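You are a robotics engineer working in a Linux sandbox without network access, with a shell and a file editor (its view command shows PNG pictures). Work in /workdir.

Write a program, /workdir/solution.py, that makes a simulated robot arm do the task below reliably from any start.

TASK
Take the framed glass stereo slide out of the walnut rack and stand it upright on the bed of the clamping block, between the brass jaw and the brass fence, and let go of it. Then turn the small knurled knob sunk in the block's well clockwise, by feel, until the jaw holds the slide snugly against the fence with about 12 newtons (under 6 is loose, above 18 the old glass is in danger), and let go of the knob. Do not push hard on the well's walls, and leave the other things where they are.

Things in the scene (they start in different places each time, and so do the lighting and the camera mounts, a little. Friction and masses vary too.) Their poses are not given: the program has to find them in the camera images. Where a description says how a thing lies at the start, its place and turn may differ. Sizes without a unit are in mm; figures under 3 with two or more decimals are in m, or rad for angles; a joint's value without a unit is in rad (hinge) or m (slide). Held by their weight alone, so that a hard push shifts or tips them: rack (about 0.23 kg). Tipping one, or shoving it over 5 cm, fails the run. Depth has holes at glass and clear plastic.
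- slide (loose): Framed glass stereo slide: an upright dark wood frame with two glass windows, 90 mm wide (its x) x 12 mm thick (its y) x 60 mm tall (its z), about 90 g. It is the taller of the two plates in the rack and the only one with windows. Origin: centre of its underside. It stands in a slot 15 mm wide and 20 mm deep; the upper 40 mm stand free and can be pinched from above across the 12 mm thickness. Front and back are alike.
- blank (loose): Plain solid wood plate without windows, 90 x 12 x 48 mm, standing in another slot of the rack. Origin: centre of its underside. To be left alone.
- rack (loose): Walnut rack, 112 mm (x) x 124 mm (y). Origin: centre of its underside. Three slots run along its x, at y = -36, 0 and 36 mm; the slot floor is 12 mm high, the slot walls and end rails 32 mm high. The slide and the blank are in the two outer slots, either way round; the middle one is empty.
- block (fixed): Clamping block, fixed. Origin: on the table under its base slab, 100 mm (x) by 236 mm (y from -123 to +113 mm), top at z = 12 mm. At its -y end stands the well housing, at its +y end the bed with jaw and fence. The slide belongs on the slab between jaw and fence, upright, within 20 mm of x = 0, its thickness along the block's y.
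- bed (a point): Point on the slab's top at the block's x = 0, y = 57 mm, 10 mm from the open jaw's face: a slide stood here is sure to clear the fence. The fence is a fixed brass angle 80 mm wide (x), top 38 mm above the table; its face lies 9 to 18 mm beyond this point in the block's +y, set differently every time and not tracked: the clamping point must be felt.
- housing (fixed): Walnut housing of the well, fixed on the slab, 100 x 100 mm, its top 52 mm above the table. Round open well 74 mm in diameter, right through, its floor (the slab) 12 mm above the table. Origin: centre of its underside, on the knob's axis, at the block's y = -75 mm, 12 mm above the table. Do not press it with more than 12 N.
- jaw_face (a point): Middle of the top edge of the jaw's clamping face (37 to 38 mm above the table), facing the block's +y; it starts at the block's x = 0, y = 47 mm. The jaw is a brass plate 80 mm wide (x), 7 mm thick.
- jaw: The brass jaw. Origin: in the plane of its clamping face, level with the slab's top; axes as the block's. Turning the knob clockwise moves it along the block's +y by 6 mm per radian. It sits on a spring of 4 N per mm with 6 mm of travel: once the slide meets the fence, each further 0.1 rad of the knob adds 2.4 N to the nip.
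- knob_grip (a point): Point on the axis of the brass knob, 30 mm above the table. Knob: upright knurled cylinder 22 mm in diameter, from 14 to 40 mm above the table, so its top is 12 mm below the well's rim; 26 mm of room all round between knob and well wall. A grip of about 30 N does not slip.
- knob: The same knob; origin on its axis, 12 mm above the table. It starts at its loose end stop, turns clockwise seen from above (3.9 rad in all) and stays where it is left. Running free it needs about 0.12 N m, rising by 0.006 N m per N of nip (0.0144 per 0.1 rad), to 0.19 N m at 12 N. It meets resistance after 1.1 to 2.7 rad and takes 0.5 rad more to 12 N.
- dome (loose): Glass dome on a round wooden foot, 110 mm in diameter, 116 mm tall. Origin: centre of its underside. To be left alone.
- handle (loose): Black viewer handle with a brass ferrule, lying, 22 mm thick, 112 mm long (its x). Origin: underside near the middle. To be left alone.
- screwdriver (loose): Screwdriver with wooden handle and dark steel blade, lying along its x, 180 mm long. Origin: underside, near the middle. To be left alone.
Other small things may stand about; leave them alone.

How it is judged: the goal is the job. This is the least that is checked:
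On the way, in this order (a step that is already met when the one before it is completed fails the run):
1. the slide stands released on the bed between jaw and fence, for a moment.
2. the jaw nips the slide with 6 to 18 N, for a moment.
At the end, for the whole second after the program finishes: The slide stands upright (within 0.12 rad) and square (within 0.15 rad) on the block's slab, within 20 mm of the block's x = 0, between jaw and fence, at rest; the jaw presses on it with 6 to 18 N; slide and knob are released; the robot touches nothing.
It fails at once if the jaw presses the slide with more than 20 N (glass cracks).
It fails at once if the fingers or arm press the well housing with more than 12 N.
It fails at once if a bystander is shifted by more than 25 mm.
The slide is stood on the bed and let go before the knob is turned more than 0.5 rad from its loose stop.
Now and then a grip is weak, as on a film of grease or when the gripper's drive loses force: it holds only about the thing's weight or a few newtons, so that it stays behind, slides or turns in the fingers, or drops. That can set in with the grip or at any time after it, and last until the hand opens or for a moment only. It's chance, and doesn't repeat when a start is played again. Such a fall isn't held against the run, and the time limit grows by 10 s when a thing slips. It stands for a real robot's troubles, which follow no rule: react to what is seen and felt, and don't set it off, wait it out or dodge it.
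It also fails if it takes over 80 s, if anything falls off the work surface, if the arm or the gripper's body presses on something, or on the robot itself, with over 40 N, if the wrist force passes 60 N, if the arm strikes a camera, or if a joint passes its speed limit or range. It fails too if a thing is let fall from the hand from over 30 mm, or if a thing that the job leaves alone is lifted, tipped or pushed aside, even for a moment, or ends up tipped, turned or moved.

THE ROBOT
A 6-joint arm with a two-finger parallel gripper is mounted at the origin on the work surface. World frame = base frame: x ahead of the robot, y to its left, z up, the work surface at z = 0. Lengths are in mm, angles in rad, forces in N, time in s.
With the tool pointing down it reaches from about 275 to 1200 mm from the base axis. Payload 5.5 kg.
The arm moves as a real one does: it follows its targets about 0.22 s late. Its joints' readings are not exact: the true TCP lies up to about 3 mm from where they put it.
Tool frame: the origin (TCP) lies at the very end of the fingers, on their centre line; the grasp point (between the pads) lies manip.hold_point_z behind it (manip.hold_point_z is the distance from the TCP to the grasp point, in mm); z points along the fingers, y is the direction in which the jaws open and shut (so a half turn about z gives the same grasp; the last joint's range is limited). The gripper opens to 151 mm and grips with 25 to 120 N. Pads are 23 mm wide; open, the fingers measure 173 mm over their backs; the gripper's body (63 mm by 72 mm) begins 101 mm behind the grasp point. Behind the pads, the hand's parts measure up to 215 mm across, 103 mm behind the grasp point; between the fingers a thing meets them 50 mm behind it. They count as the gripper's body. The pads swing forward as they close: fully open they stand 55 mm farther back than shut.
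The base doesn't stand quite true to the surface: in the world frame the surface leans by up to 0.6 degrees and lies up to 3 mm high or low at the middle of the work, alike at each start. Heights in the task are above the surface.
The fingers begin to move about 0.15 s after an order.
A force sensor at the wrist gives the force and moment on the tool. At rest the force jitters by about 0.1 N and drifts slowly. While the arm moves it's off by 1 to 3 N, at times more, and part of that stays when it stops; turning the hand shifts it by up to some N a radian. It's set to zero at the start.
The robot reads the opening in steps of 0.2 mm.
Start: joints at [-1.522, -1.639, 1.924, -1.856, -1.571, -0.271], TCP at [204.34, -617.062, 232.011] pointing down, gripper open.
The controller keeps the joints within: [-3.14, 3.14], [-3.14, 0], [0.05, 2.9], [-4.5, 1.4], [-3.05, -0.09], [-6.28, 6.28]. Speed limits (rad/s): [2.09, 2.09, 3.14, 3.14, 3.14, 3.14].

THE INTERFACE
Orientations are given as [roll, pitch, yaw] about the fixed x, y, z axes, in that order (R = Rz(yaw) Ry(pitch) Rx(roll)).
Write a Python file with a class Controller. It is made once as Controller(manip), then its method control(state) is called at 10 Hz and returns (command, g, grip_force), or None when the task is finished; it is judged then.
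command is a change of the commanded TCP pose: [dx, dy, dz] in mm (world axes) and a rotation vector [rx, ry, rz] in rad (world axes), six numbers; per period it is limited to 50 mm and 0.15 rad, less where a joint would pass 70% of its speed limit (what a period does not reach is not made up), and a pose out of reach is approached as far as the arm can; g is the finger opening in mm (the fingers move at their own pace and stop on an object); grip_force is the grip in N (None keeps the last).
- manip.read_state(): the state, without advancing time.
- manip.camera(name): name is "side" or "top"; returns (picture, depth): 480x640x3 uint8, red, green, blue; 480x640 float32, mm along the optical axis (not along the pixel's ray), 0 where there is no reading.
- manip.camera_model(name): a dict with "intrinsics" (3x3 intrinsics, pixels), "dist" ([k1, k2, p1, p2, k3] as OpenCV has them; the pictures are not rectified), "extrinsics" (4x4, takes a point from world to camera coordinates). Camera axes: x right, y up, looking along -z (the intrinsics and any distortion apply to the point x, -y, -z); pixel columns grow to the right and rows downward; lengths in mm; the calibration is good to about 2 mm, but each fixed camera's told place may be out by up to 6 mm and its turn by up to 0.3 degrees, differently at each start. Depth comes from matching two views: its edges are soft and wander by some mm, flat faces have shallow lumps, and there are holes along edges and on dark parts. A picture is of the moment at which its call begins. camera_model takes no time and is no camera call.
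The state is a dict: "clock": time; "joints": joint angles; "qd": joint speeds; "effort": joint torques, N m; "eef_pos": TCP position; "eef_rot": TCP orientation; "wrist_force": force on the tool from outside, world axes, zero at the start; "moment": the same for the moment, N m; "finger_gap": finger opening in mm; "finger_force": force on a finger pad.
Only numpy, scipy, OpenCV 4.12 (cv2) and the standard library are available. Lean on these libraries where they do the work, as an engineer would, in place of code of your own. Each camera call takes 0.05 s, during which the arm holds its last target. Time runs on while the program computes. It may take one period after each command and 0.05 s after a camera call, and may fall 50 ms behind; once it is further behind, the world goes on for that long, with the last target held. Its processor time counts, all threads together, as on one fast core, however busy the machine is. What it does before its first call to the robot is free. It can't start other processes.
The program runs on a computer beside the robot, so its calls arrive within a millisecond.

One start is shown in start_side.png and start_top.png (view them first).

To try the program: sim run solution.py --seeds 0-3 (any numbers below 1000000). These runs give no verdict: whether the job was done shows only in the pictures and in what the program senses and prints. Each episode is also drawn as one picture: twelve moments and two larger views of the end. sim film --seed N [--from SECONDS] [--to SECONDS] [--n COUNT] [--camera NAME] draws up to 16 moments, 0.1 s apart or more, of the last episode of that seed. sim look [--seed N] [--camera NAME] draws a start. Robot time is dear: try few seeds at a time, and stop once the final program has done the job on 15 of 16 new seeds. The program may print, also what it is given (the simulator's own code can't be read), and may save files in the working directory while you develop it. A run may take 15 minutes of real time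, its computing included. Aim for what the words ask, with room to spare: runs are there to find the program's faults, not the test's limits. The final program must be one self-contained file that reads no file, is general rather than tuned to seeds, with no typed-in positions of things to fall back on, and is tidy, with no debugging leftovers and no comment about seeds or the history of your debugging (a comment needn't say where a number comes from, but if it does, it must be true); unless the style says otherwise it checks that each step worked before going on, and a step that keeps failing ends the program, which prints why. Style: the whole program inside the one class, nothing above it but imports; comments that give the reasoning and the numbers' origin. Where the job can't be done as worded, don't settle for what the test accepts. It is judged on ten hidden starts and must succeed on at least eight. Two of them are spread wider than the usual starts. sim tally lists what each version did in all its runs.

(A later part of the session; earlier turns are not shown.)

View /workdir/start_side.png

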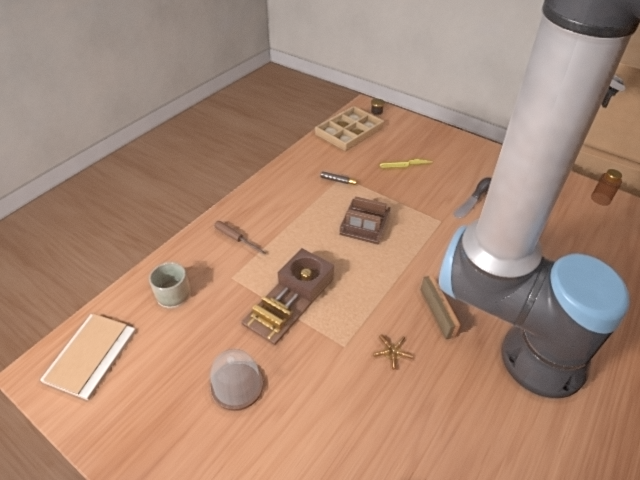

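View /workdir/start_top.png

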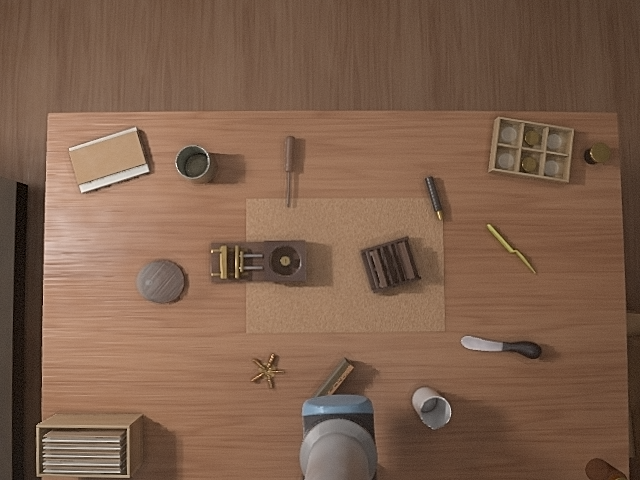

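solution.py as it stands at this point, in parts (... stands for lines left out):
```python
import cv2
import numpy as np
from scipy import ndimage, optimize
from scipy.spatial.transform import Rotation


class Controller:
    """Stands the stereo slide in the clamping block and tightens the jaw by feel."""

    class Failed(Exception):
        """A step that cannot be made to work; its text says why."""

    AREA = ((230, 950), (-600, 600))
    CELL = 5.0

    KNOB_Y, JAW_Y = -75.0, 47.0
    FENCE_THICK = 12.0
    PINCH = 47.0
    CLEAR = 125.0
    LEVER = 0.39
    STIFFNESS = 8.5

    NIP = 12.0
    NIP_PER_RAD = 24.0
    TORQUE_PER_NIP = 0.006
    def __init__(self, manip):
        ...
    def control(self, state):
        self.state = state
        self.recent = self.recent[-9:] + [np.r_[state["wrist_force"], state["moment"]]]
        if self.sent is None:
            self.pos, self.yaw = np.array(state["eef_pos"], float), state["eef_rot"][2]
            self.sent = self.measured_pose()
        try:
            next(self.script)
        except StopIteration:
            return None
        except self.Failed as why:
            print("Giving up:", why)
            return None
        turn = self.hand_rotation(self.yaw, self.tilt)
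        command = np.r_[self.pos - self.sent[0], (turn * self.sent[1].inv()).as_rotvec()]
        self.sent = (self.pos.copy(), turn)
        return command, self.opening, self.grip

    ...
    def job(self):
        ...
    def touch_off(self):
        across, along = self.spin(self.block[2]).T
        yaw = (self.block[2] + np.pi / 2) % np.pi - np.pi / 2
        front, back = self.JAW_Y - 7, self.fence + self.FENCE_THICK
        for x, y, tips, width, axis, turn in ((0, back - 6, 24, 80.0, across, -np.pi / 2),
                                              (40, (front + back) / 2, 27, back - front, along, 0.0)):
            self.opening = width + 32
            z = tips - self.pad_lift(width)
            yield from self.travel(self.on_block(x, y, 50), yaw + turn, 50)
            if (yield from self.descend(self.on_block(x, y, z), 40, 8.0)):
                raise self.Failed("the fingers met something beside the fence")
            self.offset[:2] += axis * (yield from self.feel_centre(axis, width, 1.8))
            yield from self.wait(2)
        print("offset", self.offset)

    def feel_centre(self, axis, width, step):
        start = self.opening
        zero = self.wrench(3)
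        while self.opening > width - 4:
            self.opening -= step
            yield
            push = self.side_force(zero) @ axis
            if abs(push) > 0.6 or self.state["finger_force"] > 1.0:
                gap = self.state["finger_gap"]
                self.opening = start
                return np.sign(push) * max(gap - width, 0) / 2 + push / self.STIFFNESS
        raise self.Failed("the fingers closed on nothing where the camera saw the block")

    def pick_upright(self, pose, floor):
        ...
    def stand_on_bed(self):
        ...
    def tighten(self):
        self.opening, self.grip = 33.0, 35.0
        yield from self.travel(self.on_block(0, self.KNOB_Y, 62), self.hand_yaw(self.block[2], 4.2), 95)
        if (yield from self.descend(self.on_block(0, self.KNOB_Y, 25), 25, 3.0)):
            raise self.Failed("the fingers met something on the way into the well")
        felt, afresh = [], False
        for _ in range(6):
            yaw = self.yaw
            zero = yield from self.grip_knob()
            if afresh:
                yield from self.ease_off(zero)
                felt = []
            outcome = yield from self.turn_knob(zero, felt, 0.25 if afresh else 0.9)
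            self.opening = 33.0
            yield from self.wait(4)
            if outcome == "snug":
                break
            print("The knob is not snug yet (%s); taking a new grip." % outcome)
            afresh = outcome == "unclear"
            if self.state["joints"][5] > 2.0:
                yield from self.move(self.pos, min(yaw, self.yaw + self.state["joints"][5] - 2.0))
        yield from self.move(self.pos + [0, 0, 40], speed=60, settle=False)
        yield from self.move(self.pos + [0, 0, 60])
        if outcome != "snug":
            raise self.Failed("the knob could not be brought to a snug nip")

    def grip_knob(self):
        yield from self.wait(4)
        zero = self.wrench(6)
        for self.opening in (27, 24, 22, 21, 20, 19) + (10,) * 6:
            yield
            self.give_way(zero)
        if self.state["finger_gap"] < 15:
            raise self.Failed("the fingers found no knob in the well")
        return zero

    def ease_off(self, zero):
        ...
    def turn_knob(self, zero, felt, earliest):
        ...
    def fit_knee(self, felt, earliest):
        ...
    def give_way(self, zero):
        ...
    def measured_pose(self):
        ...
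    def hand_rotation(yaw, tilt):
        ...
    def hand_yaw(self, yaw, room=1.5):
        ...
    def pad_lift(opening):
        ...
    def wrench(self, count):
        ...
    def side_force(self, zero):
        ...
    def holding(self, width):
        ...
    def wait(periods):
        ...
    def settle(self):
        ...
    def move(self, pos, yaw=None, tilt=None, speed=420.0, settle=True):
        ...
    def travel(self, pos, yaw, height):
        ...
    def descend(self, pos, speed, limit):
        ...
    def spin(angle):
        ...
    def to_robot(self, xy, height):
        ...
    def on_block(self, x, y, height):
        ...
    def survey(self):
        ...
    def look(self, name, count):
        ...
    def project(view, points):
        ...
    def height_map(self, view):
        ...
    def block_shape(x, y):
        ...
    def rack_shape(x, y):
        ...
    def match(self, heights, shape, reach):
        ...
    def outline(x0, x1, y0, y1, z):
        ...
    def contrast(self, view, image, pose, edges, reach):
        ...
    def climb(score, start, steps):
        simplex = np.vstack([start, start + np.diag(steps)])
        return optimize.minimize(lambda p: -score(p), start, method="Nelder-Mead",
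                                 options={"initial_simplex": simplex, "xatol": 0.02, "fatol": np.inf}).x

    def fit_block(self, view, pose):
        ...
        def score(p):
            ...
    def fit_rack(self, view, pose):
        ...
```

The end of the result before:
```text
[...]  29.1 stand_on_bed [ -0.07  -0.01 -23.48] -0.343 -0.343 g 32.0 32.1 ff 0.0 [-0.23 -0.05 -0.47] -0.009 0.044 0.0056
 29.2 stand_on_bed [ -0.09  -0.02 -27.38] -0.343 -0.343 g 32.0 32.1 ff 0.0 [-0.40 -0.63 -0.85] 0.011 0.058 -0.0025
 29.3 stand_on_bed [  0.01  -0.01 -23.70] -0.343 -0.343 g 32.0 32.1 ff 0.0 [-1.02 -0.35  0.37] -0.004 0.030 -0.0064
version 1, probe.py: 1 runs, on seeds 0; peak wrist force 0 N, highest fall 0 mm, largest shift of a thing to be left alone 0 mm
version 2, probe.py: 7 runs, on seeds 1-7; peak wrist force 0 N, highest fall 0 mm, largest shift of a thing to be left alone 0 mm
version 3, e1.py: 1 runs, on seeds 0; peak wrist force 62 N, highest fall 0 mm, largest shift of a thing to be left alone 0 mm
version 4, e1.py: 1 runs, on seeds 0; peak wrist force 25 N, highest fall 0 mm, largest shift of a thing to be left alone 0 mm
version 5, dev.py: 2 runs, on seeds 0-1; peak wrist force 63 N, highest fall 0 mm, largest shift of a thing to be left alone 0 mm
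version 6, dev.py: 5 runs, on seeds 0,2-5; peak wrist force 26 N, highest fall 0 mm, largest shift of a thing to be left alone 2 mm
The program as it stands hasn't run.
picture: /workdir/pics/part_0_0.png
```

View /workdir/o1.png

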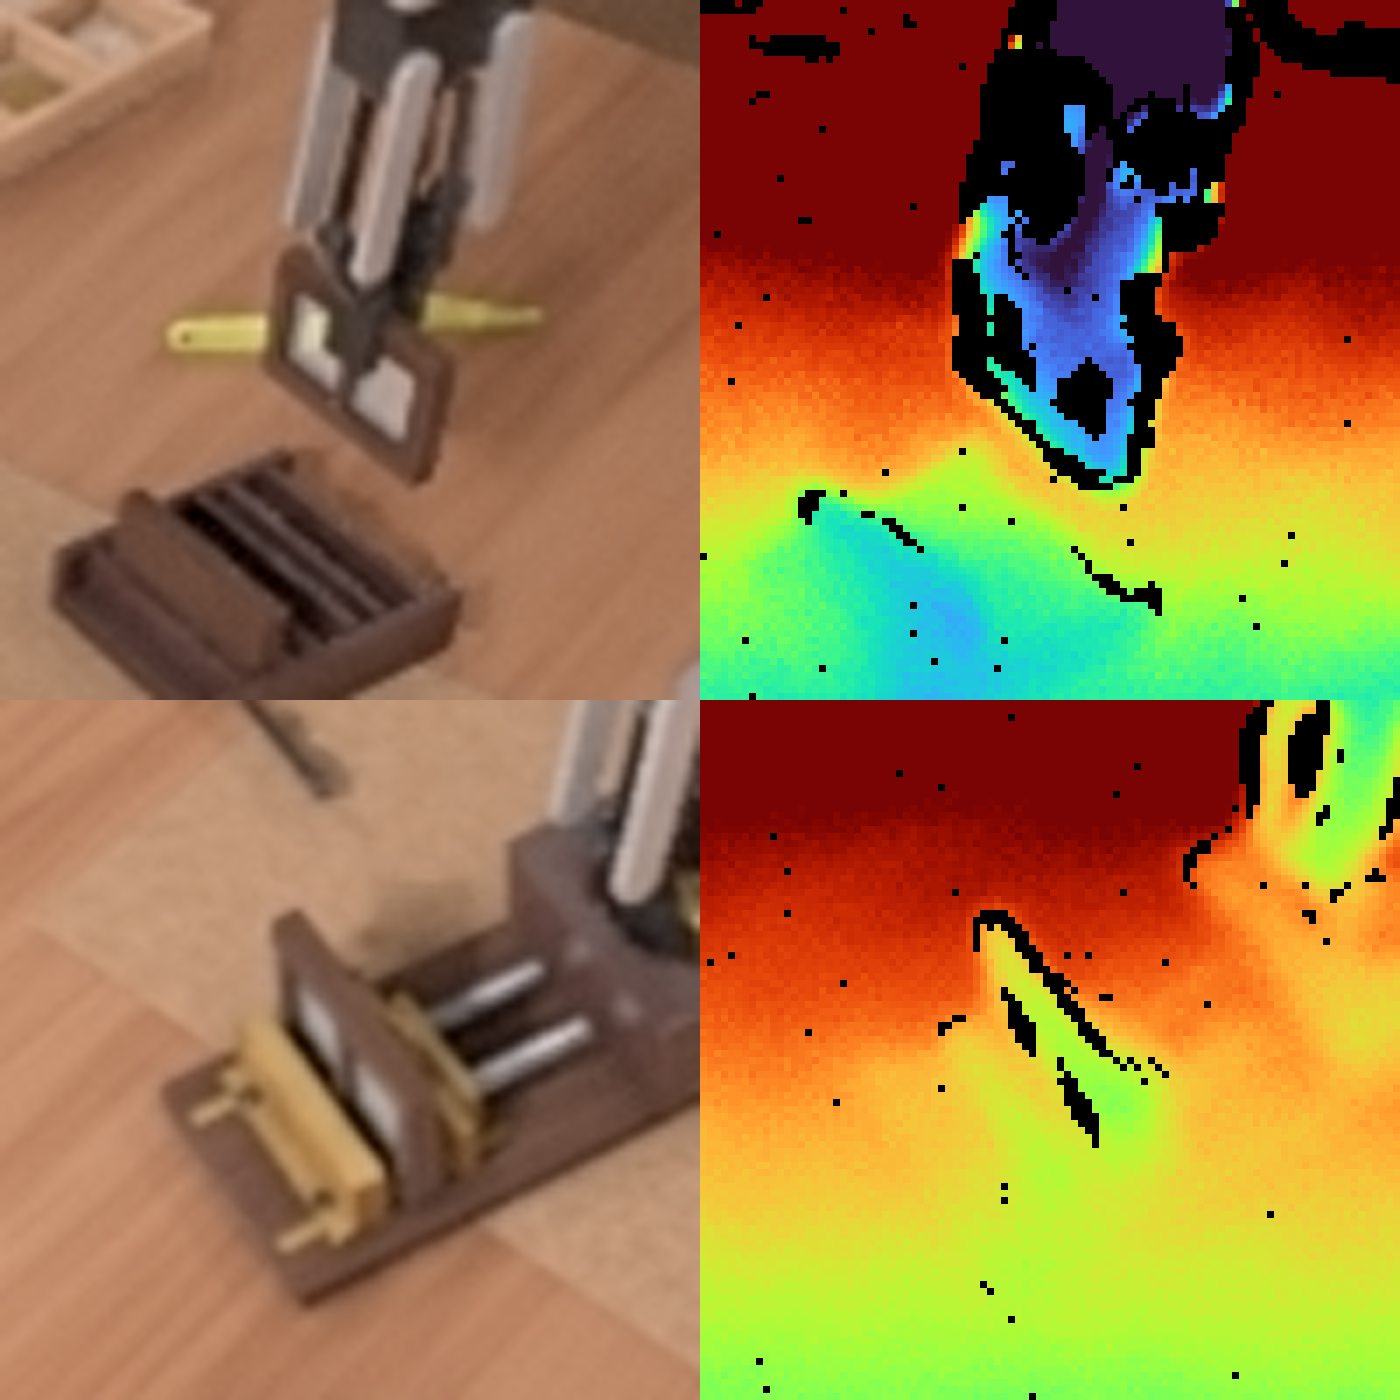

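```bash
cd /workdir; cat > tq.py <<'E'
import pickle,sys,numpy as np,cv2
def rd(p):
    f=open(p,'rb');log=[]
    try:
        while 1: log.append(pickle.load(f))
    except Exception: pass
    return log
if __name__=='__main__':
  ims=[]
  for p in sys.argv[1:]:
    log=rd(p);L=[l for l in log if l['tag']=='turn_knob']
    if not L: continue
    a=np.array([l['joints'][5] for l in L]);a-=a[0];t=np.array([l['moment'][2] for l in L])
    im=np.full((260,1000,3),255,np.uint8)
    for y in np.arange(.08,.23,.02): cv2.line(im,(0,int((.24-y)*1500)),(1000,int((.24-y)*1500)),(210,210,210));cv2.putText(im,'%.2f'%y,(0,int((.24-y)*1500)),0,.4,0)
    for i,y in enumerate(t): cv2.circle(im,(40+i*10,int((.24-y)*1500)),3,(0,0,200) if i==0 or a[i]-a[i-1]>.02 else (200,0,0),-1)
    ims.append(im)
  cv2.imwrite('o1.png',np.vstack(ims))
E
python3 tq.py data/log_17992196849.pkl data/log_17992192603.pkl data/log_17992195558.pkl; ls data
```

View /workdir/o1.png

```text
coarse.pkl
extra.pkl
log.pkl
log_17992192603.pkl
log_17992192608.pkl
log_17992195558.pkl
log_17992195558_0.snap
log_17992195558_knob.snap
log_17992195558_lift.snap
log_17992196849.pkl
log_17992196849_0.snap
log_17992196849_knob.snap
log_17992196849_lift.snap
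s0.pkl
s1.pkl
s2.pkl
s3.pkl
s4.pkl
s5.pkl
s6.pkl
s7.pkl
```

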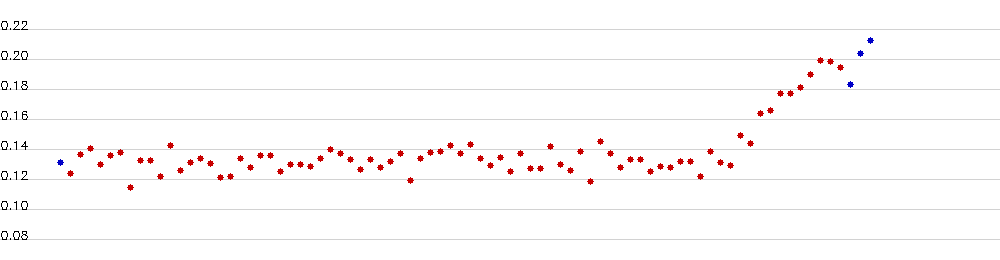

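```bash
cd /workdir; cp solution.py v1_solution.py; cat > solution.py <<'E'
import cv2
import numpy as np
from scipy import ndimage, optimize
from scipy.spatial.transform import Rotation


class Controller:
    """Stands the stereo slide in the clamping block and tightens the jaw by feel.

    The top camera places things well relative to one another, but its told pose and the arm's own
    readings can together be over 10 mm out, and the bed may leave only 3.5 mm beside the slide. So
    the fingers first feel where the fixed block really is, and that offset corrects all that is seen.

    The job is a generator that yields once per control period; its steps set the wanted hand pose and
    opening, and control() turns those into commands. Lengths are in mm, heights are above the table,
    and a thing's "pose" is (x, y, yaw). Sizes are the task's unless a comment says otherwise.
    """

    class Failed(Exception):
        """A step that cannot be made to work; the text says why."""

    AREA = ((230, 950), (-600, 600))  # x and y range of the height map: the table ahead of the arm
    CELL = 5.0                        # its cell size, two pixels of the top camera

    KNOB_Y, JAW_Y = -75.0, 47.0       # in the block's frame
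    FENCE_THICK = 12.0                # measured in the top pictures
    FLOOR = 12.0                      # height of the slab and of the rack's slot floors alike
    TIPS = 35.0                       # fingertips above the slide's underside: 9 mm clear of the brass

    LEVER = 0.39                      # m from the force sensor to the pads, measured as moment / force
    STIFFNESS = 8.5                   # N per mm with which a finger resists sideways, measured

    NIP = 12.0                        # N wanted
    NIP_PER_RAD = 24.0                # 6 mm per rad on a spring of 4 N per mm
    TORQUE_PER_NIP = 0.006            # N m per N

    def __init__(self, manip):
        cv2.setNumThreads(1)          # all threads' time is charged, so more of them gain nothing
        self.manip = manip
        self.state, self.wrenches = None, []
        # The wanted hand pose. Its angles are roll, pitch and yaw, with roll counted from pointing down.
        self.pos, self.angles, self.sent = None, None, None
        self.opening, self.grip = 150.0, 30.0
        self.offset = np.zeros(3)     # from where the camera sees a thing to where the arm finds it
        self.block = self.fence = self.slot = self.middle = self.lean = None
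        self.scenery = self.obstacles = self.last_held = None
        self.script = self.job()

    def control(self, state):
        self.state = state
        self.wrenches = self.wrenches[-9:] + [np.r_[state["wrist_force"], state["moment"]]]
        if self.sent is None:
            self.pos, self.angles = np.array(state["eef_pos"], float), np.array([0, 0, state["eef_rot"][2]])
            self.sent = (self.pos.copy(), Rotation.from_euler("xyz", state["eef_rot"]))
        try:
            next(self.script)
        except StopIteration:
            return None
        except self.Failed as why:
            print("Giving up:", why)
            return None
        turn = Rotation.from_euler("xyz", self.angles + [np.pi, 0, 0])
        command = np.r_[self.pos - self.sent[0], (turn * self.sent[1].inv()).as_rotvec()]
        self.sent = (self.pos.copy(), turn)
        return command, self.opening, self.grip

    # ------------------------------------------------------------------ the job

    def job(self):
        self.survey()
        yield
        yield from self.touch_off()
        # Whatever the hand believes it did, the camera decides whether the slide stands on the bed. If
        # it does not, the next try starts from wherever it is found.
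        yield from self.bring_upright(self.slot, self.FLOOR)
        for tries_left in (3, 2, 1, 0):
            yield from self.stand_back()
            view = self.look(3)
            if self.stands_on_bed(view):
                break
            if not tries_left:
                raise self.Failed("the slide is not on the bed after four tries")
            yield from self.recover(view)
        yield from self.tighten()

    def touch_off(self):
        """Measures the camera's offset on the brass parts, which unlike the housing may be pressed."""
        across, along = self.spin(self.block[2]).T
        yaw = (self.block[2] + np.pi / 2) % np.pi - np.pi / 2
        front, back = self.JAW_Y - 7, self.fence + self.FENCE_THICK
        # First over the fence's two ends, then over the backs of jaw and fence, at x = 40 to clear the
        # jaw's rods and carrier. The tips' heights are about midway between the slab and the brass's top.
        for x, y, tips, width, axis, turn in ((0, back - 6, 24, 80.0, across, -np.pi / 2),
                                              (40, (front + back) / 2, 27, back - front, along, 0.0)):
            self.opening = width + 32  # 16 mm a side covers the worst told errors of camera and arm
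            yield from self.travel(self.on_block(x, y, 50), [0, 0, yaw + turn], 50)
            if (yield from self.descend(self.on_block(x, y, tips - self.pad_lift(width)), 40, 8.0)):
                raise self.Failed("the fingers met something beside the fence")
            self.offset[:2] += axis * (yield from self.feel_centre(axis, width))
            yield from self.wait(2)

    def feel_centre(self, axis, width):
        """Closes on a fixed thing until one finger touches; returns how far along axis its centre lies.

        The arm stands still meanwhile, which is when the force sensor is at its best."""
        start, zero = self.opening, self.wrench(3)
        while self.opening > width - 4:
            self.opening -= 1.8  # with one period's delay, at most 15 N of overshoot
            yield
            push = self.side_force(zero) @ axis
            if abs(push) > 0.6 or self.state["finger_force"] > 1.0:
                self.opening = start
                return np.sign(push) * max(self.state["finger_gap"] - width, 0) / 2 + push / self.STIFFNESS
        raise self.Failed("the fingers closed on nothing where the camera saw the block")

    # ------------------------------------------------------------------ moving the slide

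    def bring_upright(self, pose, floor):
        """Pinches the standing slide, whose underside is at height floor, and takes it to the bed."""
        self.opening, self.grip = 44.0, 40.0
        grasp = self.to_robot(pose[:2], floor + self.TIPS)
        yield from self.travel(grasp + [0, 0, 36], self.wrist_angles([0, 0, pose[2]]), max(floor + 80, 92))
        if (yield from self.descend(grasp, 45, 4.0)):
            return
        # The last millimetres are closed slowly, the hand giving way, so as not to shove the rack.
        zero = self.wrench(2)
        for self.opening in (34, 26, 20, 16, 13, 11, 0, 0, 0):
            yield
            self.give_way(zero)
        # 28 mm frees it from the 20 mm slot or from between the 26 mm jaws.
        if (yield from self.holding_through(self.move(self.pos + [0, 0, 28], speed=70, settle=False), 12)):
            seat = self.on_block(0, self.bed_y(), self.FLOOR + self.TIPS)
            yield from self.deliver(seat, self.wrist_angles([0, 0, self.block[2]]), 12)

    def deliver(self, seat, angles, width):
        """Carries the slide, held across its size width, until the hand is at seat, and lets go."""
        if not (yield from self.holding_through(self.carry(seat, angles), width)):
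            return
        # It may have slid down in the fingers, so the slab is felt for all the way down between the
        # jaws. At 10 mm/s the touch stays near 12 N (measured).
        yield from self.holding_through(self.descend(seat - [0, 0, 8], 10, 2.0), width)
        for self.opening in width + np.array([-1, 1, 4, 10, 20, 20, 20]):
            yield

    def carry(self, seat, angles):
        """Ends 34 mm above seat, the slide 8 mm above the brass.

        The way bows out beside rack and block, on the emptier side, so that a slide which slips out
        lands on open table rather than on the blank or in the well."""
        start, across = self.pos[:2], self.spin(self.block[2])[:, 0]
        bow = min(0.4 * np.linalg.norm(seat[:2] - start), 150)
        u = np.linspace(0, 1, 30)[:, None]
        ways = [start + u * u * (3 - 2 * u) * (seat[:2] - start) + 3 * u * (1 - u) * side * bow * across
                for side in (-1, 1)]
        # A map grown by 65 mm covers the slide's half width, the fingers and the camera's error.
        grown = ndimage.maximum_filter(self.obstacles, size=2 * int(65 / self.CELL) + 1)
        way = min(ways, key=lambda w: self.height_at(grown, w).sum())
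        level = max(seat[2] + self.height_at(grown, way).max() + 15 - self.FLOOR, seat[2] + 55, self.pos[2])
        yield from self.move(np.r_[start, level], settle=False)
        yield from self.follow(np.c_[way, np.full(len(way), level)], angles, 420.0)
        yield from self.wait(2)
        yield from self.move(seat + [0, 0, 34])

    def holding_through(self, motion, width):
        """Runs a motion while the fingers hold the slide; returns False as soon as they have lost it."""
        for _ in motion:
            # The pads yield about 3 mm under the grip (measured).
            if abs(self.state["finger_gap"] - (width - 2)) > 5:
                print("The slide is not in the fingers.")
                return False
            self.last_held = self.state["eef_pos"][:2] - self.offset[:2]
            yield
        return True

    def stand_back(self):
        """Lifts the hand and draws it in towards the base, out of the top camera's way."""
        self.opening = max(self.opening, 32.0)
        yield from self.move(np.r_[self.pos[:2], max(self.pos[2] + 10, 110)], settle=False)
        home = np.r_[340 * self.pos[:2] / np.linalg.norm(self.pos[:2]), 260]
        yield from self.move(home, [0, 0, self.angles[2]])

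    def recover(self, view):
        centre, axes = self.find_slide(view)
        yaw = np.arctan2(axes[1, 0], axes[0, 0])
        if axes[2, 2] < 0.8:
            print("The slide has fallen over; standing it up.")
            yield from self.bring_lying(centre, axes, self.height_map(view)[0])
            return
        print("The slide is still upright; pinching it again.")
        # One that leans in its slot or between the jaws is taken where its foot is, which rights it.
        bed = np.r_[self.block[:2] + self.spin(self.block[2]) @ [0, self.bed_y()], self.block[2]]
        for place in (self.slot, bed):
            x, y = self.spin(-place[2]) @ (centre[:2] - place[:2])
            if abs(x) < 35 and abs(y) < 14 and centre[2] < 52:
                yield from self.bring_upright(np.r_[place[:2] + self.spin(place[2]) @ [x, 0], place[2]], self.FLOOR)
                return
        yield from self.bring_upright(np.r_[centre[:2], yaw], max(centre[2] - 30, 0))

    def bring_lying(self, centre, axes, heights):
        """Takes the fallen slide by its two ends with a slanted hand; slanting the other way rights it."""
        hand, slant, tips = self.plan_end_grasp(centre, axes, heights)
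        approach = hand[:, 2]
        grasp = self.to_robot(tips[:2], tips[2]) + approach * self.pad_lift(88)
        angles = self.wrist_angles(Rotation.from_matrix(hand).as_euler("xyz") - [np.pi, 0, 0])
        self.opening, self.grip = 112.0, 60.0
        # The pads swing this much lower as they close, so what lies under them is felt for while they
        # are open, and the hand then rises until they will just clear it.
        swing = -approach[2] * (self.pad_lift(112) - self.pad_lift(88))
        yield from self.travel(grasp + [0, 0, 22], angles, 150)
        yield from self.descend(grasp + [0, 0, 3], 30, 4.0)
        if (yield from self.descend(grasp - [0, 0, swing + 8], 8, 2.5)):
            grasp = self.pos + [0, 0, swing + 1.0]
        yield from self.move(grasp)
        for self.opening in (104, 98, 94, 91, 88, 70, 70, 70, 70):
            yield
        # On the bed the hand leans over the housing, where it is known to have room.
        across, along = np.c_[self.spin(self.block[2]).T, [0, 0]]
        upright = np.c_[across, along, [0, 0, 1]]
        if (upright @ axes.T @ approach) @ along < 0:
            upright = upright * [-1, -1, 1]
        righting = upright @ axes.T
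        seat = (self.on_block(0, self.bed_y(), self.FLOOR + 30)
                + righting @ (tips + approach * self.pad_lift(88) - centre))
        if (yield from self.holding_through(self.move(self.pos + [0, 0, 30], speed=70, settle=False), 90)):
            held = Rotation.from_euler("xyz", self.angles + [np.pi, 0, 0])
            goal = (Rotation.from_matrix(righting) * held).as_euler("xyz") - [np.pi, 0, 0]
            yield from self.deliver(seat, self.wrist_angles(goal, either_way=False), 90)

    def plan_end_grasp(self, centre, axes, heights):
        """Returns the hand's axes, its slant from the slide's own vertical and the fingertips' place.

        The slide's axes are turned in place if it can only be taken the other way up."""
        # Points on the underside of the open hand (side, distance behind the tips, half its thickness).
        fingers = [(side * y, back, 11.5) for side in (-1, 1)
                   for y, back in ((60, 12), (66, 12), (62, 35), (80, 55), (95, 80), (105, 105))]
        body = [(y, back, 36) for y in (-36, 0, 36) for back in (105, 140, 180)]
        side, back, half = np.transpose(fingers + body)[..., None]
        for _ in range(2):
            into = axes[:, 1] * -np.sign(axes[2, 1])
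            for slant in (np.pi / 4, 1.0, 0.55):
                approach = -np.cos(slant) * axes[:, 2] + np.sin(slant) * into
                over = -np.sin(slant) * axes[:, 2] - np.cos(slant) * into
                # The pads' lower corners go to 1 mm short of the slide's lower face, at its middle.
                tips = centre + 5 * into + 11.5 * over
                points = tips + side * axes[:, 0] - back * approach - half * over
                below = self.height_at(heights, points[:, :2] + self.offset[:2])
                clear = np.all((below < 8) | (points[:, 2] > below - 2))
                # The wrist, some 400 mm behind the tips, must stay outside the arm's inner reach.
                if clear and approach[2] < -0.62 and np.linalg.norm((tips - 400 * approach)[:2]) > 300:
                    return np.c_[over, np.cross(approach, over), approach], slant, tips
            axes *= [-1, 1, -1]
        raise self.Failed("the slide lies where the hand has no room to take it")

    # ------------------------------------------------------------------ the knob

    def tighten(self):
        # Opened to 33 mm, the fingers have 5.5 mm to the knob and 7 mm to the well's wall. Their tips
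        # go to 25 mm: 15 mm on the knurl, 13 mm above the floor. The last joint needs the knob's whole
        # 3.9 rad ahead of it.
        self.opening, self.grip = 33.0, 35.0
        yield from self.travel(self.on_block(0, self.KNOB_Y, 62), self.wrist_angles([0, 0, self.block[2]], 4.2), 110)
        if (yield from self.descend(self.on_block(0, self.KNOB_Y, 25), 25, 3.0)):
            yield from self.move(self.pos + [0, 0, 60])
            raise self.Failed("the fingers met something on the way into the well")
        felt, outcome = [], None
        for _ in range(5):
            zero = yield from self.grip_knob()
            # After a plain slip the knob is where it was last felt to turn. After readings that do not
            # add up its angle is unknown, so the nip is taken off and felt for anew.
            if outcome == "unclear":
                yield from self.ease_off(zero)
                felt = []
            outcome = yield from self.turn_knob(zero, felt)
            self.opening = 33.0
            yield from self.wait(4)
            if outcome == "snug":
                break
            print("The knob is not snug yet (%s); taking a new grip." % outcome)
            yield from self.move(self.pos, self.angles + [0, 0, max(self.state["joints"][5] - 2.0, 0)])
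        yield from self.move(self.pos + [0, 0, 40], speed=60, settle=False)
        yield from self.move(self.pos + [0, 0, 60])
        if outcome != "snug":
            raise self.Failed("five grips did not bring the knob to a snug nip")

    def grip_knob(self):
        """Closes on the knob, letting it centre the hand; returns the sensor's reading when free."""
        yield from self.wait(4)
        zero = self.wrench(6)
        for self.opening in (27, 24, 22, 21, 20, 19) + (10,) * 6:
            yield
            self.give_way(zero)
        if self.state["finger_gap"] < 15:
            raise self.Failed("the fingers found no knob in the well")
        return zero

    def ease_off(self, zero):
        """Turns back 1.4 rad, or to the loose stop, which leaves a free run before any nip."""
        for _ in range(20):
            self.angles[2] += 0.07
            yield
            self.give_way(zero)
            if self.state["moment"][2] - zero[5] < -0.28:  # more than any nip that the glass survives
                self.angles[2] -= 0.2
                break
        yield from self.wait(5)

    def turn_knob(self, zero, felt):
        """Turns clockwise to 0.5 rad past the start of the resistance, adding (angle, torque) to felt.

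        One torque reading is only good to 0.007 N m (measured), over 1 N of nip, and the free-running
        torque varies. The knee of the whole curve is far better known, and is found well before the
        arm, 0.22 s late, has to stop. Returns "snug", "slipped" or "unclear"."""
        slope = self.NIP_PER_RAD * self.TORQUE_PER_NIP
        seen = (self.fence - self.JAW_Y - 12) / 6  # the knee that the camera predicts, as a check only
        before = felt[-1][0] if felt else 0.0
        joint, yaw = self.state["joints"][5], self.angles[2]
        free, knee = self.fit_knee(felt)
        resting = 0
        while resting < 9:
            step = np.clip(knee + self.NIP / self.NIP_PER_RAD - before - (yaw - self.angles[2]), 0, 0.04)
            resting = resting + 1 if step < 0.015 else 0
            self.angles[2] -= step
            yield
            self.give_way(zero)
            turned, torque = self.state["joints"][5] - joint, self.state["moment"][2] - zero[5]
            angle = before + turned
            if angle > seen + 1.1 or np.linalg.norm(self.side_force(zero)) > 20:
                return "unclear"
            if turned > 0.06 or resting:  # by then the pads have wound up
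                if torque < free + slope * max(angle - knee, 0) - 0.045:
                    return "slipped"
                felt.append((angle, torque))
                free, knee = self.fit_knee(felt)
        nip = (np.mean([torque for _, torque in felt[-6:]]) - free) / self.TORQUE_PER_NIP
        print("Resistance after %.2f rad (camera: %.2f); the torque shows a nip of %.1f N." % (knee, seen, nip))
        return "snug" if abs(nip - self.NIP) < 4 else "unclear"

    def fit_knee(self, felt):
        """Fits a level stretch and then the known ramp; returns the level and the ramp's first angle."""
        earliest = 0.5  # below the 1.1 rad from the stop and the 0.6 rad or more that ease_off leaves
        if len(felt) < 4:
            return 0.12, earliest
        angles, torques = np.transpose(felt)
        knees = np.arange(earliest, max(angles[-1], earliest) + 0.01, 0.005)
        levels = torques - self.NIP_PER_RAD * self.TORQUE_PER_NIP * np.maximum(angles - knees[:, None], 0)
        best = levels.var(axis=1).argmin()
        return levels[best].mean(), knees[best]

    # ------------------------------------------------------------------ motion and touch

    def wrist_angles(self, angles, room=1.5, either_way=True):
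        """The form of these hand angles nearest the present yaw that leaves room on the last joint.

        With either_way, the same grasp a half turn round counts too."""
        roll, pitch, yaw = angles
        roll = (roll + np.pi) % (2 * np.pi) - np.pi
        forms = []
        for halves in range(-6, 7, 1 if either_way else 2):
            change = yaw + halves * np.pi - self.angles[2]
            if -5.0 < self.state["joints"][5] - change < 6.0 - room:
                forms.append((abs(change), (-1) ** halves * roll, (-1) ** halves * pitch, self.angles[2] + change))
        return np.array(min(forms)[1:])

    @staticmethod
    def pad_lift(opening):
        """How far the pads stand behind the TCP: an arc through 55 mm at the full 151 mm."""
        return 79.3 - np.sqrt(79.3 ** 2 - (opening / 2) ** 2)

    def wrench(self, count):
        return np.mean(self.wrenches[-count:], axis=0)

    def side_force(self, zero):
        """Sideways force at the pads, from the moments: these stay quiet while the arm moves."""
        mx, my = self.state["moment"][:2] - zero[3:5]
        return np.array([-my, mx]) / self.LEVER

    def give_way(self, zero):
        """Moves with the force on the fingers; a side load on the knob would show as false torque.

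        The gains take out about a third per period, at the measured 13 N/mm sideways and 48 N/mm up."""
        force = np.r_[self.side_force(zero), self.state["wrist_force"][2] - zero[2]]
        self.pos = self.pos + np.clip(force * [0.025, 0.025, 0.008], -0.4, 0.4)

    @staticmethod
    def wait(periods):
        for _ in range(periods):
            yield

    def follow(self, way, angles, speed):
        """Runs along a list of points with ramped speed, turning the hand to angles on the way.

        420 mm/s and 1.3 rad/s keep within what the controller passes on in one period."""
        run = np.r_[0, np.cumsum(np.linalg.norm(np.diff(way, axis=0), axis=1) + 1e-9)]
        start, change = self.angles.copy(), np.asarray(angles) - self.angles
        cruise = int(np.ceil(10 * max(run[-1] / speed, np.linalg.norm(change) / 1.3, 0.3)))
        ramp = 5 if run[-1] > 150 or np.linalg.norm(change) > 1 else 3
        rate = np.convolve(np.ones(cruise), np.ones(ramp))
        for share in np.cumsum(rate) / rate.sum():
            self.pos = np.array([np.interp(share * run[-1], run, axis) for axis in way.T])
            self.angles = start + share * change
            yield

    def move(self, pos, angles=None, speed=420.0, settle=True):
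        yield from self.follow(np.array([self.pos, pos]), self.angles if angles is None else angles, speed)
        if not settle:
            return
        for _ in range(10):
            yield
            if np.abs(self.state["qd"]).max() < 0.02:
                break
        # Commands are relative, so any part that the controller cut short has to be sent again.
        if np.linalg.norm(self.state["eef_pos"] - self.pos) > 2.5:
            self.sent = (np.array(self.state["eef_pos"]), Rotation.from_euler("xyz", self.state["eef_rot"]))
            yield from self.wait(8)
            if np.linalg.norm(self.state["eef_pos"] - self.pos) > 2.5:
                raise self.Failed("the arm cannot reach its target")

    def travel(self, pos, angles, height):
        """Goes up, across at no less than height, and down. From high up it keeps above the dome."""
        if self.pos[2] < height - 1:
            yield from self.move(np.r_[self.pos[:2], height], settle=False)
        level = max(height, min(self.pos[2], 135))
        if level > pos[2] + 5:
            yield from self.move(np.r_[pos[:2], level], angles, settle=False)
        yield from self.move(pos, angles)

    def descend(self, pos, speed, limit):
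        """Moves to pos unless the force passes limit; then rests just touching and returns True."""
        zero = self.wrench(2)
        for _ in range(int(np.linalg.norm(pos - self.pos) / speed * 10) + 6):
            way = pos - self.pos
            self.pos = self.pos + way * min(1.0, speed / 10 / max(np.linalg.norm(way), 1e-6))
            yield
            if max(self.state["wrist_force"][2] - zero[2], np.linalg.norm(self.side_force(zero))) > limit:
                touched = np.array(self.state["eef_pos"])
                self.pos = touched + [0, 0, 1.0]  # overshooting backwards stops the late arm sooner
                yield
                self.pos = touched + [0, 0, 0.2]
                yield from self.wait(3)
                return True
        return False

    # ------------------------------------------------------------------ frames

    @staticmethod
    def spin(angle):
        c, s = np.cos(angle), np.sin(angle)
        return np.array([[c, -s], [s, c]])

    def to_robot(self, xy, height):
        """The table's lean is taken from the camera, but not its level, which the base knows better."""
        return np.r_[xy, height + (xy - self.middle) @ self.lean] + self.offset

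    def on_block(self, x, y, height):
        return self.to_robot(self.block[:2] + self.spin(self.block[2]) @ [x, y], height)

    def bed_y(self):
        """Midway between jaw and fence, for the most room on both sides."""
        return (self.JAW_Y + self.fence) / 2

    def cells(self):
        return np.stack(np.meshgrid(*(np.arange(low, high, self.CELL) + self.CELL / 2 for low, high in self.AREA),
                                    indexing="ij"), axis=-1)

    def height_at(self, heights, xy):
        """Reads a height map at places given in the arm's coordinates."""
        index = (xy - self.offset[:2] - np.transpose(self.AREA)[0]) / self.CELL - 0.5
        return ndimage.map_coordinates(heights, index.T, order=0, mode="nearest")

    # ------------------------------------------------------------------ vision

    def survey(self):
        """Finds block and rack: roughly by their heights, then exactly by the picture's sharper edges."""
        view = self.look(4)
        heights, _ = self.height_map(view)
        self.block, self.fence = self.fit_block(view, self.match(heights, self.block_shape, 145, "block"))
        if not 64 < self.fence < 77:  # 66 to 75 by the task
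            raise self.Failed("the jaw and fence were not made out")
        rack = self.fit_rack(view, self.match(heights, self.rack_shape, 100, "rack"))
        self.slot = np.r_[rack[:2] + self.spin(rack[2]) @ [0, 36], rack[2]]
        self.middle, self.lean = (self.block[:2] + rack[:2]) / 2, view["plane"][:2]
        # The scene without the slide, against which it can be found again.
        cells = self.cells()
        x, y = np.moveaxis((cells - self.slot[:2]) @ self.spin(self.slot[2]), -1, 0)
        self.scenery = np.where((abs(x) < 58) & (abs(y) < 20), np.minimum(heights, 28), heights)
        # A wide hole in the depth is the glass dome, 116 mm tall.
        glass = cv2.morphologyEx(np.uint8(view["depth"] == 0), cv2.MORPH_OPEN, np.ones((15, 15)))
        pixels = self.project(view, np.c_[cells.reshape(-1, 2), np.full(heights.size, 60)])
        in_glass = ndimage.map_coordinates(glass, pixels.T[::-1], order=0).reshape(heights.shape)
        self.obstacles = np.maximum(self.scenery, 116.0 * in_glass)

    def look(self, count):
        """Averages top pictures; returns them with their points in a frame whose z = 0 is the table."""
        pictures, depths = map(np.array, zip(*(self.manip.camera("top") for _ in range(count))))
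        model = self.manip.camera_model("top")
        readings = (depths > 0).sum(0)
        depth = np.where(2 * readings >= count, depths.sum(0) / np.maximum(readings, 1), 0)
        # Left out: the arm itself, over 200 mm nearer than the table, and the soft edge around it.
        arm = cv2.dilate(np.uint8((depth > 0) & (depth < np.median(depth[depth > 0]) - 200)), np.ones((13, 13)))
        rows, cols = np.nonzero((depth > 0) & (arm == 0))
        rays = cv2.undistortPoints(np.float32(np.c_[cols, rows])[:, None], model["intrinsics"], model["dist"])[:, 0]
        pose = np.diag([1.0, -1.0, -1.0, 1.0]) @ model["extrinsics"]  # to OpenCV's camera axes
        points = (np.c_[rays, np.ones(len(rays))] * depth[rows, cols, None] - pose[:3, 3]) @ pose[:3, :3]
        low, high = np.transpose(self.AREA)
        points = points[np.all((points[:, :2] > low) & (points[:, :2] < high), axis=1)]
        plane = self.fit_plane(points[::7], np.zeros(3), (25, 10, 6, 5))
        table = np.eye(4)
        table[:3, :3], table[2, 3] = Rotation.from_rotvec([plane[1], -plane[0], 0]).as_matrix(), plane[2]
        return {"picture": pictures.mean(0, dtype=np.float32), "depth": depth, "model": model, "plane": plane,
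                "pose": pose @ table, "points": (points - table[:3, 3]) @ table[:3, :3]}

    @staticmethod
    def fit_plane(points, plane, bands):
        """Refits z = a x + b y + c to the points within ever narrower bands of it."""
        terms = np.c_[points[:, :2], np.ones(len(points))]
        for band in bands:
            near = np.abs(points[:, 2] - terms @ plane) < band
            plane = np.linalg.lstsq(terms[near], points[near, 2], rcond=None)[0]
        return plane

    @staticmethod
    def project(view, points):
        pose, model = view["pose"], view["model"]
        return cv2.projectPoints(np.asarray(points, float), cv2.Rodrigues(pose[:3, :3])[0], pose[:3, 3],
                                 model["intrinsics"], model["dist"])[0][:, 0]

    def height_map(self, view):
        """Returns the heights, gaps filled from the nearest cell, and which cells were really seen."""
        x, y, z = view["points"][view["points"][:, 2] > -20].T
        bins = [np.arange(low, high + 1, self.CELL) for low, high in self.AREA]
        count, total = (cv2.GaussianBlur(np.histogram2d(x, y, bins, weights=w)[0], (0, 0), 0.8) for w in (None, z))
        nearest = ndimage.distance_transform_edt(count < 0.1, return_distances=False, return_indices=True)
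        return np.float32((total / np.maximum(count, 1e-6))[tuple(nearest)]), count > 0.8

    @staticmethod
    def block_shape(x, y):
        """The block's heights, and the patch to compare: the block and a rim of table."""
        height = 12.0 * ((abs(x) < 50) & (y > -123) & (y < 113))
        height[(abs(x) < 40) & (((y > 36) & (y < 47)) | ((y > 70) & (y < 82)))] = 36
        radius = np.hypot(x, y + 75)
        height[(abs(x) < 50) & (abs(y + 75) < 50) & (radius > 37)] = 52
        height[radius < 11] = 40
        return height, (abs(x) < 62) & (abs(y + 5) < 130)

    @staticmethod
    def rack_shape(x, y):
        """The same for the rack, its +y taken towards the taller plate, which is the slide."""
        height = 26.0 * ((abs(x) < 56) & (abs(y) < 62))  # walls and slots blur into one level
        height[(abs(x) < 45) & (abs(y - 36) < 7)] = 72
        height[(abs(x) < 45) & (abs(y + 36) < 7)] = 60
        return height, (abs(x) < 68) & (abs(y) < 74)

    def match(self, heights, shape, reach, name):
        """The pose at which a shape, reach mm in radius, fits the height map best."""
        half = int(reach / self.CELL)
        x, y = np.mgrid[-half:half + 1, -half:half + 1] * self.CELL
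        found = []
        for yaw in np.arange(-np.pi, np.pi, np.pi / 24):
            c, s = np.cos(yaw), np.sin(yaw)
            height, mask = map(np.float32, shape(c * x + s * y, c * y - s * x))
            errors = cv2.matchTemplate(heights, cv2.GaussianBlur(height, (0, 0), 0.8), cv2.TM_SQDIFF, mask=mask)
            least, _, (col, row), _ = cv2.minMaxLoc(errors)
            found.append((least / mask.sum(), row, col, yaw))
        error, row, col, yaw = min(found)
        if np.sqrt(error) > 12:  # true matches leave 5 to 8 mm (measured)
            raise self.Failed("the %s is not to be seen" % name)
        return np.r_[self.cells()[row + half, col + half], yaw]

    @staticmethod
    def outline(x0, x1, y0, y1, z):
        """Points 3 mm apart round a level rectangle, as rows of x, y, z and the outward direction."""
        corners = np.array([[x0, y0], [x1, y0], [x1, y1], [x0, y1]], float)
        edges = []
        for a, b in zip(corners, np.roll(corners, -1, axis=0)):
            length = np.linalg.norm(b - a)
            along = (b - a) / length
            steps = np.arange(1.5, length - 1, 3)[:, None]
            edges.append(np.c_[a + steps * along, np.tile([z, along[1], -along[0]], (len(steps), 1))])
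        return np.vstack(edges)

    def contrast(self, view, image, pose, edges, reach, frame=np.eye(4)):
        """How much brighter the image is reach mm inside the posed edges than outside them."""
        turn = self.spin(pose[2])
        xy, step = edges[:, :2] @ turn.T + pose[:2], reach * edges[:, 3:] @ turn.T
        points = np.c_[np.r_[xy - step, xy + step], np.tile(edges[:, 2], 2)] @ frame[:3, :3].T + frame[:3, 3]
        inner, outer = np.split(ndimage.map_coordinates(image, self.project(view, points).T[::-1], order=1), 2)
        return (inner - outer).sum()

    @staticmethod
    def climb(score, start, steps):
        simplex = np.vstack([start, start + np.diag(steps)])
        return optimize.minimize(lambda p: -score(p), start, method="Nelder-Mead",
                                 options={"initial_simplex": simplex, "xatol": 0.02, "fatol": np.inf}).x

    def fit_block(self, view, pose):
        """Returns the block's pose and its fence's y, from the yellow brass and the dull housing."""
        yellow = view["picture"] @ np.float32([0.5, 0.5, -0.8])
        ring = np.array([[np.cos(a), np.sin(a)] for a in np.linspace(0, 2 * np.pi, 46, endpoint=False)])
        brass = np.r_[np.c_[11 * ring + [0, self.KNOB_Y], np.full(len(ring), 40), ring],
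                      self.outline(-40, 40, self.JAW_Y - 7, self.JAW_Y, 37.5)]
        housing = self.outline(-50, 50, -125, -25, 52)
        housing = housing[housing[:, 4] < 0.5]  # the side against the slab shows no contrast

        def score(p):
            fence = self.outline(-40, 40, p[3], p[3] + self.FENCE_THICK, 38)
            return (self.contrast(view, image, p, np.r_[brass, fence], reach)
                    - 0.5 * self.contrast(view, image, p, housing, reach))

        fit = np.r_[pose, 70.5]  # the middle of the fence's range
        for blur, reach in ((1.6, 4.0), (0.6, 1.8)):
            image = cv2.GaussianBlur(yellow, (0, 0), blur)
            fit = self.climb(score, fit, reach * np.array([0.5, 0.5, 0.01, 0.5]))
        return fit[:3], fit[3]

    def fit_rack(self, view, pose):
        """Returns the rack's pose, from its outline on the warmer table and then its lit top faces."""
        red, blue = view["picture"][..., 0], view["picture"][..., 2]
        warm = 1.4 * np.log(red + 15) - np.log(blue + 15)  # mostly a ratio, so shadows count little
        bright = cv2.GaussianBlur(np.log(red + 25), (0, 0), 0.6)
        # The outline is the foot of the sides that face the camera and the top of the others.
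        eye = self.spin(-pose[2]) @ (np.linalg.inv(view["pose"])[:2, 3] - pose[:2])
        rim = self.outline(-55, 55, -62, 62, 0)
        far = ((eye - rim[:, :2]) * rim[:, 3:]).sum(1) < 0
        rim[far, 2] = np.where(abs(rim[far, 3]) > 0.5, 32, 12)
        for blur, reach in ((2.0, 6.0), (0.8, 2.5)):
            image = cv2.GaussianBlur(warm, (0, 0), blur)
            pose = self.climb(lambda p: -self.contrast(view, image, p, rim, reach), pose,
                              reach * np.array([0.5, 0.5, 0.01]))
        # Slide, blank, the middle slot's walls and the end rails; the last four as the pictures show them.
        tops = np.vstack([self.outline(*box) for box in (
            (-45, 45, 30, 42, 72), (-45, 45, -42, -30, 60), (-48, 48, 7.5, 11.5, 32), (-48, 48, -11.5, -7.5, 32),
            (48, 55, -62, 62, 32), (-55, -48, -62, 62, 32))])
        return self.climb(lambda p: self.contrast(view, bright, p, tops, 2.0) - self.contrast(view, image, p, rim, 2.5),
                          pose, [1, 1, 0.02])

    def stands_on_bed(self, view):
        """Whether the slide's top edge lies level over the bed, at its right height and near the middle."""
        x, y = ((view["points"][:, :2] - self.block[:2]) @ self.spin(self.block[2])).T
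        z = view["points"][:, 2]
        top = (abs(x) < 70) & (abs(y - self.bed_y()) < 45) & (z > 55)
        ends = [top & (side * x > 10) for side in (-1, 1)]
        if min(end.sum() for end in ends) < 12:
            return False
        print("bed", [(end.sum(), round(np.percentile(z[end], 80), 1), round(np.median(y[end]) - self.bed_y(), 1)) for end in ends], np.mean(np.percentile(x[top], [2, 98])))
        # Depth reads this thin edge a few mm low; on the brass it would stand 26 mm higher.
        return (all(60 < np.percentile(z[end], 80) < 82 and abs(np.median(y[end]) - self.bed_y()) < 10 for end in ends)
                and abs(np.mean(np.percentile(x[top], [2, 98]))) < 14)

    def find_slide(self, view):
        """Returns the slide's centre and axes; it is the largest thing standing out of the scenery."""
        heights, seen = self.height_map(view)
        risen = ndimage.binary_closing(seen & (heights - self.scenery > 6), iterations=2)
        labels, _ = ndimage.label(ndimage.binary_opening(risen))
        areas = np.bincount(labels.ravel())[1:] * self.CELL ** 2
        if not len(areas) or areas.max() < 700:  # even standing it covers 1080 mm^2
            raise self.Failed("the slide is not to be seen")
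        patch = ndimage.binary_dilation(labels == areas.argmax() + 1)
        points = view["points"]
        places = points[:, :2] + self.offset[:2]
        points = points[(self.height_at(np.uint8(patch), places) > 0)
                        & (points[:, 2] > self.height_at(self.scenery, places) + 6)]
        middle = points.mean(0)
        normal = np.linalg.svd(points - middle, full_matrices=False)[2][2]
        print("find", len(points), areas.max(), middle, normal)
        if abs(normal[2]) < 0.55:
            return self.fit_standing(points)
        return self.fit_lying(view, points, normal * np.sign(normal[2]))

    def fit_standing(self, points):
        """Centre and axes from the top edge, which depth reads some 3 mm low (measured)."""
        top = np.percentile(points[:, 2], 90)
        edge = points[points[:, 2] > top - 14, :2]
        along = np.linalg.svd(edge - edge.mean(0), full_matrices=False)[2][0]
        ends = np.percentile((edge - edge.mean(0)) @ along, [2, 98])
        if ends[1] - ends[0] < 68:
            raise self.Failed("the slide stands on an end or a corner, from where it cannot be righted")
        axes = Rotation.from_euler("z", np.arctan2(along[1], along[0])).as_matrix()
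        return np.r_[edge.mean(0) + ends.mean() * along, top + 3 - 30], axes

    def fit_lying(self, view, points, normal):
        """Centre and axes from the plane of the upper face and the two pale windows in it."""
        middle = points.mean(0)
        plane = self.fit_plane(points, np.r_[-normal[:2], normal @ middle] / normal[2], (12, 6, 4, 3))
        middle[2] = plane @ [*middle[:2], 1]
        if middle[2] < 16 and np.hypot(*plane[:2]) < 0.12:  # flat on the table, to within the depth's lumps
            plane, middle[2] = np.zeros(3), 12.0
        frame = np.eye(4)
        frame[:3, :3], frame[:3, 3] = Rotation.align_vectors([-plane[0], -plane[1], 1], [0, 0, 1])[0].as_matrix(), middle
        # Pale and grey, whereas wood, cork and brass are all redder than they are blue.
        pale = cv2.GaussianBlur(view["picture"] @ np.float32([-0.6, 0, 1]), (0, 0), 1.0)
        windows = np.r_[self.outline(-34, -3, -15, 15, 0), self.outline(3, 34, -15, 15, 0)]  # from the pictures

        def score(p):
            return self.contrast(view, pale, p, windows, 3.0, frame)

        starts = [np.array([x, y, yaw]) for x in range(-12, 13, 6) for y in range(-12, 13, 6)
                  for yaw in np.arange(0, np.pi, np.pi / 16)]
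        x, y, yaw = self.climb(score, max(starts, key=score), [2, 2, 0.05])
        across, up, face = (frame[:3, :3] @ Rotation.from_euler("z", yaw).as_matrix()).T
        centre = frame[:3, :3] @ [x, y, -6] + middle
        # Top and bottom look alike. It fell foot first, so its top is the end that is propped up or,
        # if it lies level, the end farther from where the fingers lost it.
        if (up[2] if abs(up[2]) > 0.3 else up[:2] @ (centre[:2] - self.last_held)) < 0:
            up = -up
        return centre, np.c_[np.cross(face, up), face, up]
E
cat > wrap.txt <<'E'

import pickle, os, json
_C=Controller
class Controller(_C):
    def control(self, st):
        if self.state is None:
            np.set_printoptions(suppress=True,precision=2)
            self.name='data/log_'+os.urandom(3).hex();self.lf=open(self.name+'.pkl','wb');print(self.name);self.last=None;self.ns=0;self.t0=None
            self.cfg=json.load(open('cfg.json'))
        r=_C.control(self,st)
        g=self.script;names=[]
        while g is not None and getattr(g,'gi_frame',None) is not None:
            names.append(g.gi_code.co_name);g=g.gi_yieldfrom
        tag=[n for n in names if n not in('move','travel','wait','follow','descend','holding_through','feel_centre')];tag=tag[-1] if tag else 'end'
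        if tag!=self.last: print('%.1f %s'%(st['clock'],tag),end='; ');self.last=tag
        pickle.dump(dict(st,cmd=self.pos.copy(),yaw=self.angles[2],g=self.opening,tag=tag),self.lf);self.lf.flush()
        f=self.cfg.get(str(int(round(self.block[0]/1)))) if self.block is not None else None
        if f is None: f=self.cfg.get('any')
        if f and r is not None:
            if self.t0 is None and f[0] in names: self.t0=st['clock']
            if self.t0 is not None and f[1]<=st['clock']-self.t0+.01<f[1]+f[2]: r=(r[0],f[3],r[2])
        return r
    def look(self,n):
        fr=[self.manip.camera('top') for _ in range(n)];real=self.manip
        class M:
            def camera(s,c): return fr[s.__dict__.setdefault('i',[]).append(0) or len(s.i)-1]
            def camera_model(s,c): return real.camera_model(c)
        d=dict(top=fr,top_model=real.camera_model('top'),attrs={k:getattr(self,k) for k in('block','fence','slot','middle','lean','offset','scenery','obstacles','last_held')})
        pickle.dump(d,open(self.name+'_%d.snap'%self.ns,'wb'));self.ns+=1
        self.manip=M();v=_C.look(self,n);self.manip=real;return v
    def touch_off(self):
        yield from _C.touch_off(self);print('block',self.block,round(self.fence,1),'slot',self.slot,'off',self.offset)
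    def find_slide(self,v):
        c,a=_C.find_slide(self,v);print('slide',c,a.T.ravel(),'held',self.last_held);return c,a
    def deliver(self,seat,angles,width):
        yield from _C.deliver(self,seat,angles,width);print('seated',self.state['eef_pos']-seat)
E
echo '{"560":["deliver",1.5,0.5,14]}' > cfg.json
cat solution.py wrap.txt > dev.py; sim run dev.py --seeds 6-6; sim run dev.py --seeds 2-2
```

```text
seed 6: ran (44.67 s, 0.82 s of it while the program computed)
  peaks (forces smoothed over 0.04 s; joint_speed as a share of its limit): {'wrist_N': 17.75, 'joint_speed': 0.42}
  printed:
    data/log_a49d24
    0.0 job; 1.0 touch_off; block [623.11  68.63  -0.09] 66.9 slot [ 577.63 -333.94    3.  ] off [2.83 1.85 0.  ]
    13.6 bring_upright; 19.4 deliver; seated [ 0.1  -0.02  1.43]
    27.3 stand_back; bed [(np.int64(51), np.float64(60.8), np.float64(1.1)), (np.int64(68), np.float64(64.9), np.float64(-0.3))] 2.473763324274614
    29.6 tighten; 34.1 grip_knob; 35.7 turn_knob; Resistance after 1.33 rad (camera: 1.31); the torque shows a nip of 11.2 N.
    41.2 tighten; 43.4 end; 
seed 6 drawn, picture: /workdir/pics/film_18_6.png
1 run
seed 2: ran (60.83 s, 0.93 s of it while the program computed)
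  peaks (forces smoothed over 0.04 s; joint_speed as a share of its limit): {'wrist_N': 24.59, 'joint_speed': 0.56}
  printed:
    data/log_efe80b
    0.0 job; 1.0 touch_off; block [560.45 143.86  -0.29] 71.1 slot [ 551.82 -100.77    0.23] off [-3.8   2.16  0.  ]
    13.7 bring_upright; 19.1 deliver; The slide is not in the fingers.
    seated [ 1.14 -0.67 54.08]
    21.4 stand_back; find 567 5075.0 [670.54 164.15  13.26] [0.07 0.04 1.  ]
    slide [670.03 161.31   6.  ] [ 0.91  0.41 -0.    0.    0.    1.    0.41 -0.91 -0.  ] held [579.89 198.83]
    The slide has fallen over; standing it up.
    23.6 bring_lying; 31.8 deliver; seated [-0.07 -0.01 -0.68]
    40.8 stand_back; bed [(np.int64(49), np.float64(60.8), np.float64(0.2)), (np.int64(39), np.float64(62.9), np.float64(-6.5))] -2.013782241290489
    43.0 tighten; 47.9 grip_knob; 49.5 turn_knob; Resistance after 2.26 rad (camera: 2.01); the torque shows a nip of 9.6 N.
    57.2 tighten; 59.5 end; 
seed 2 drawn, picture: /workdir/pics/film_19_2.png
1 run
```

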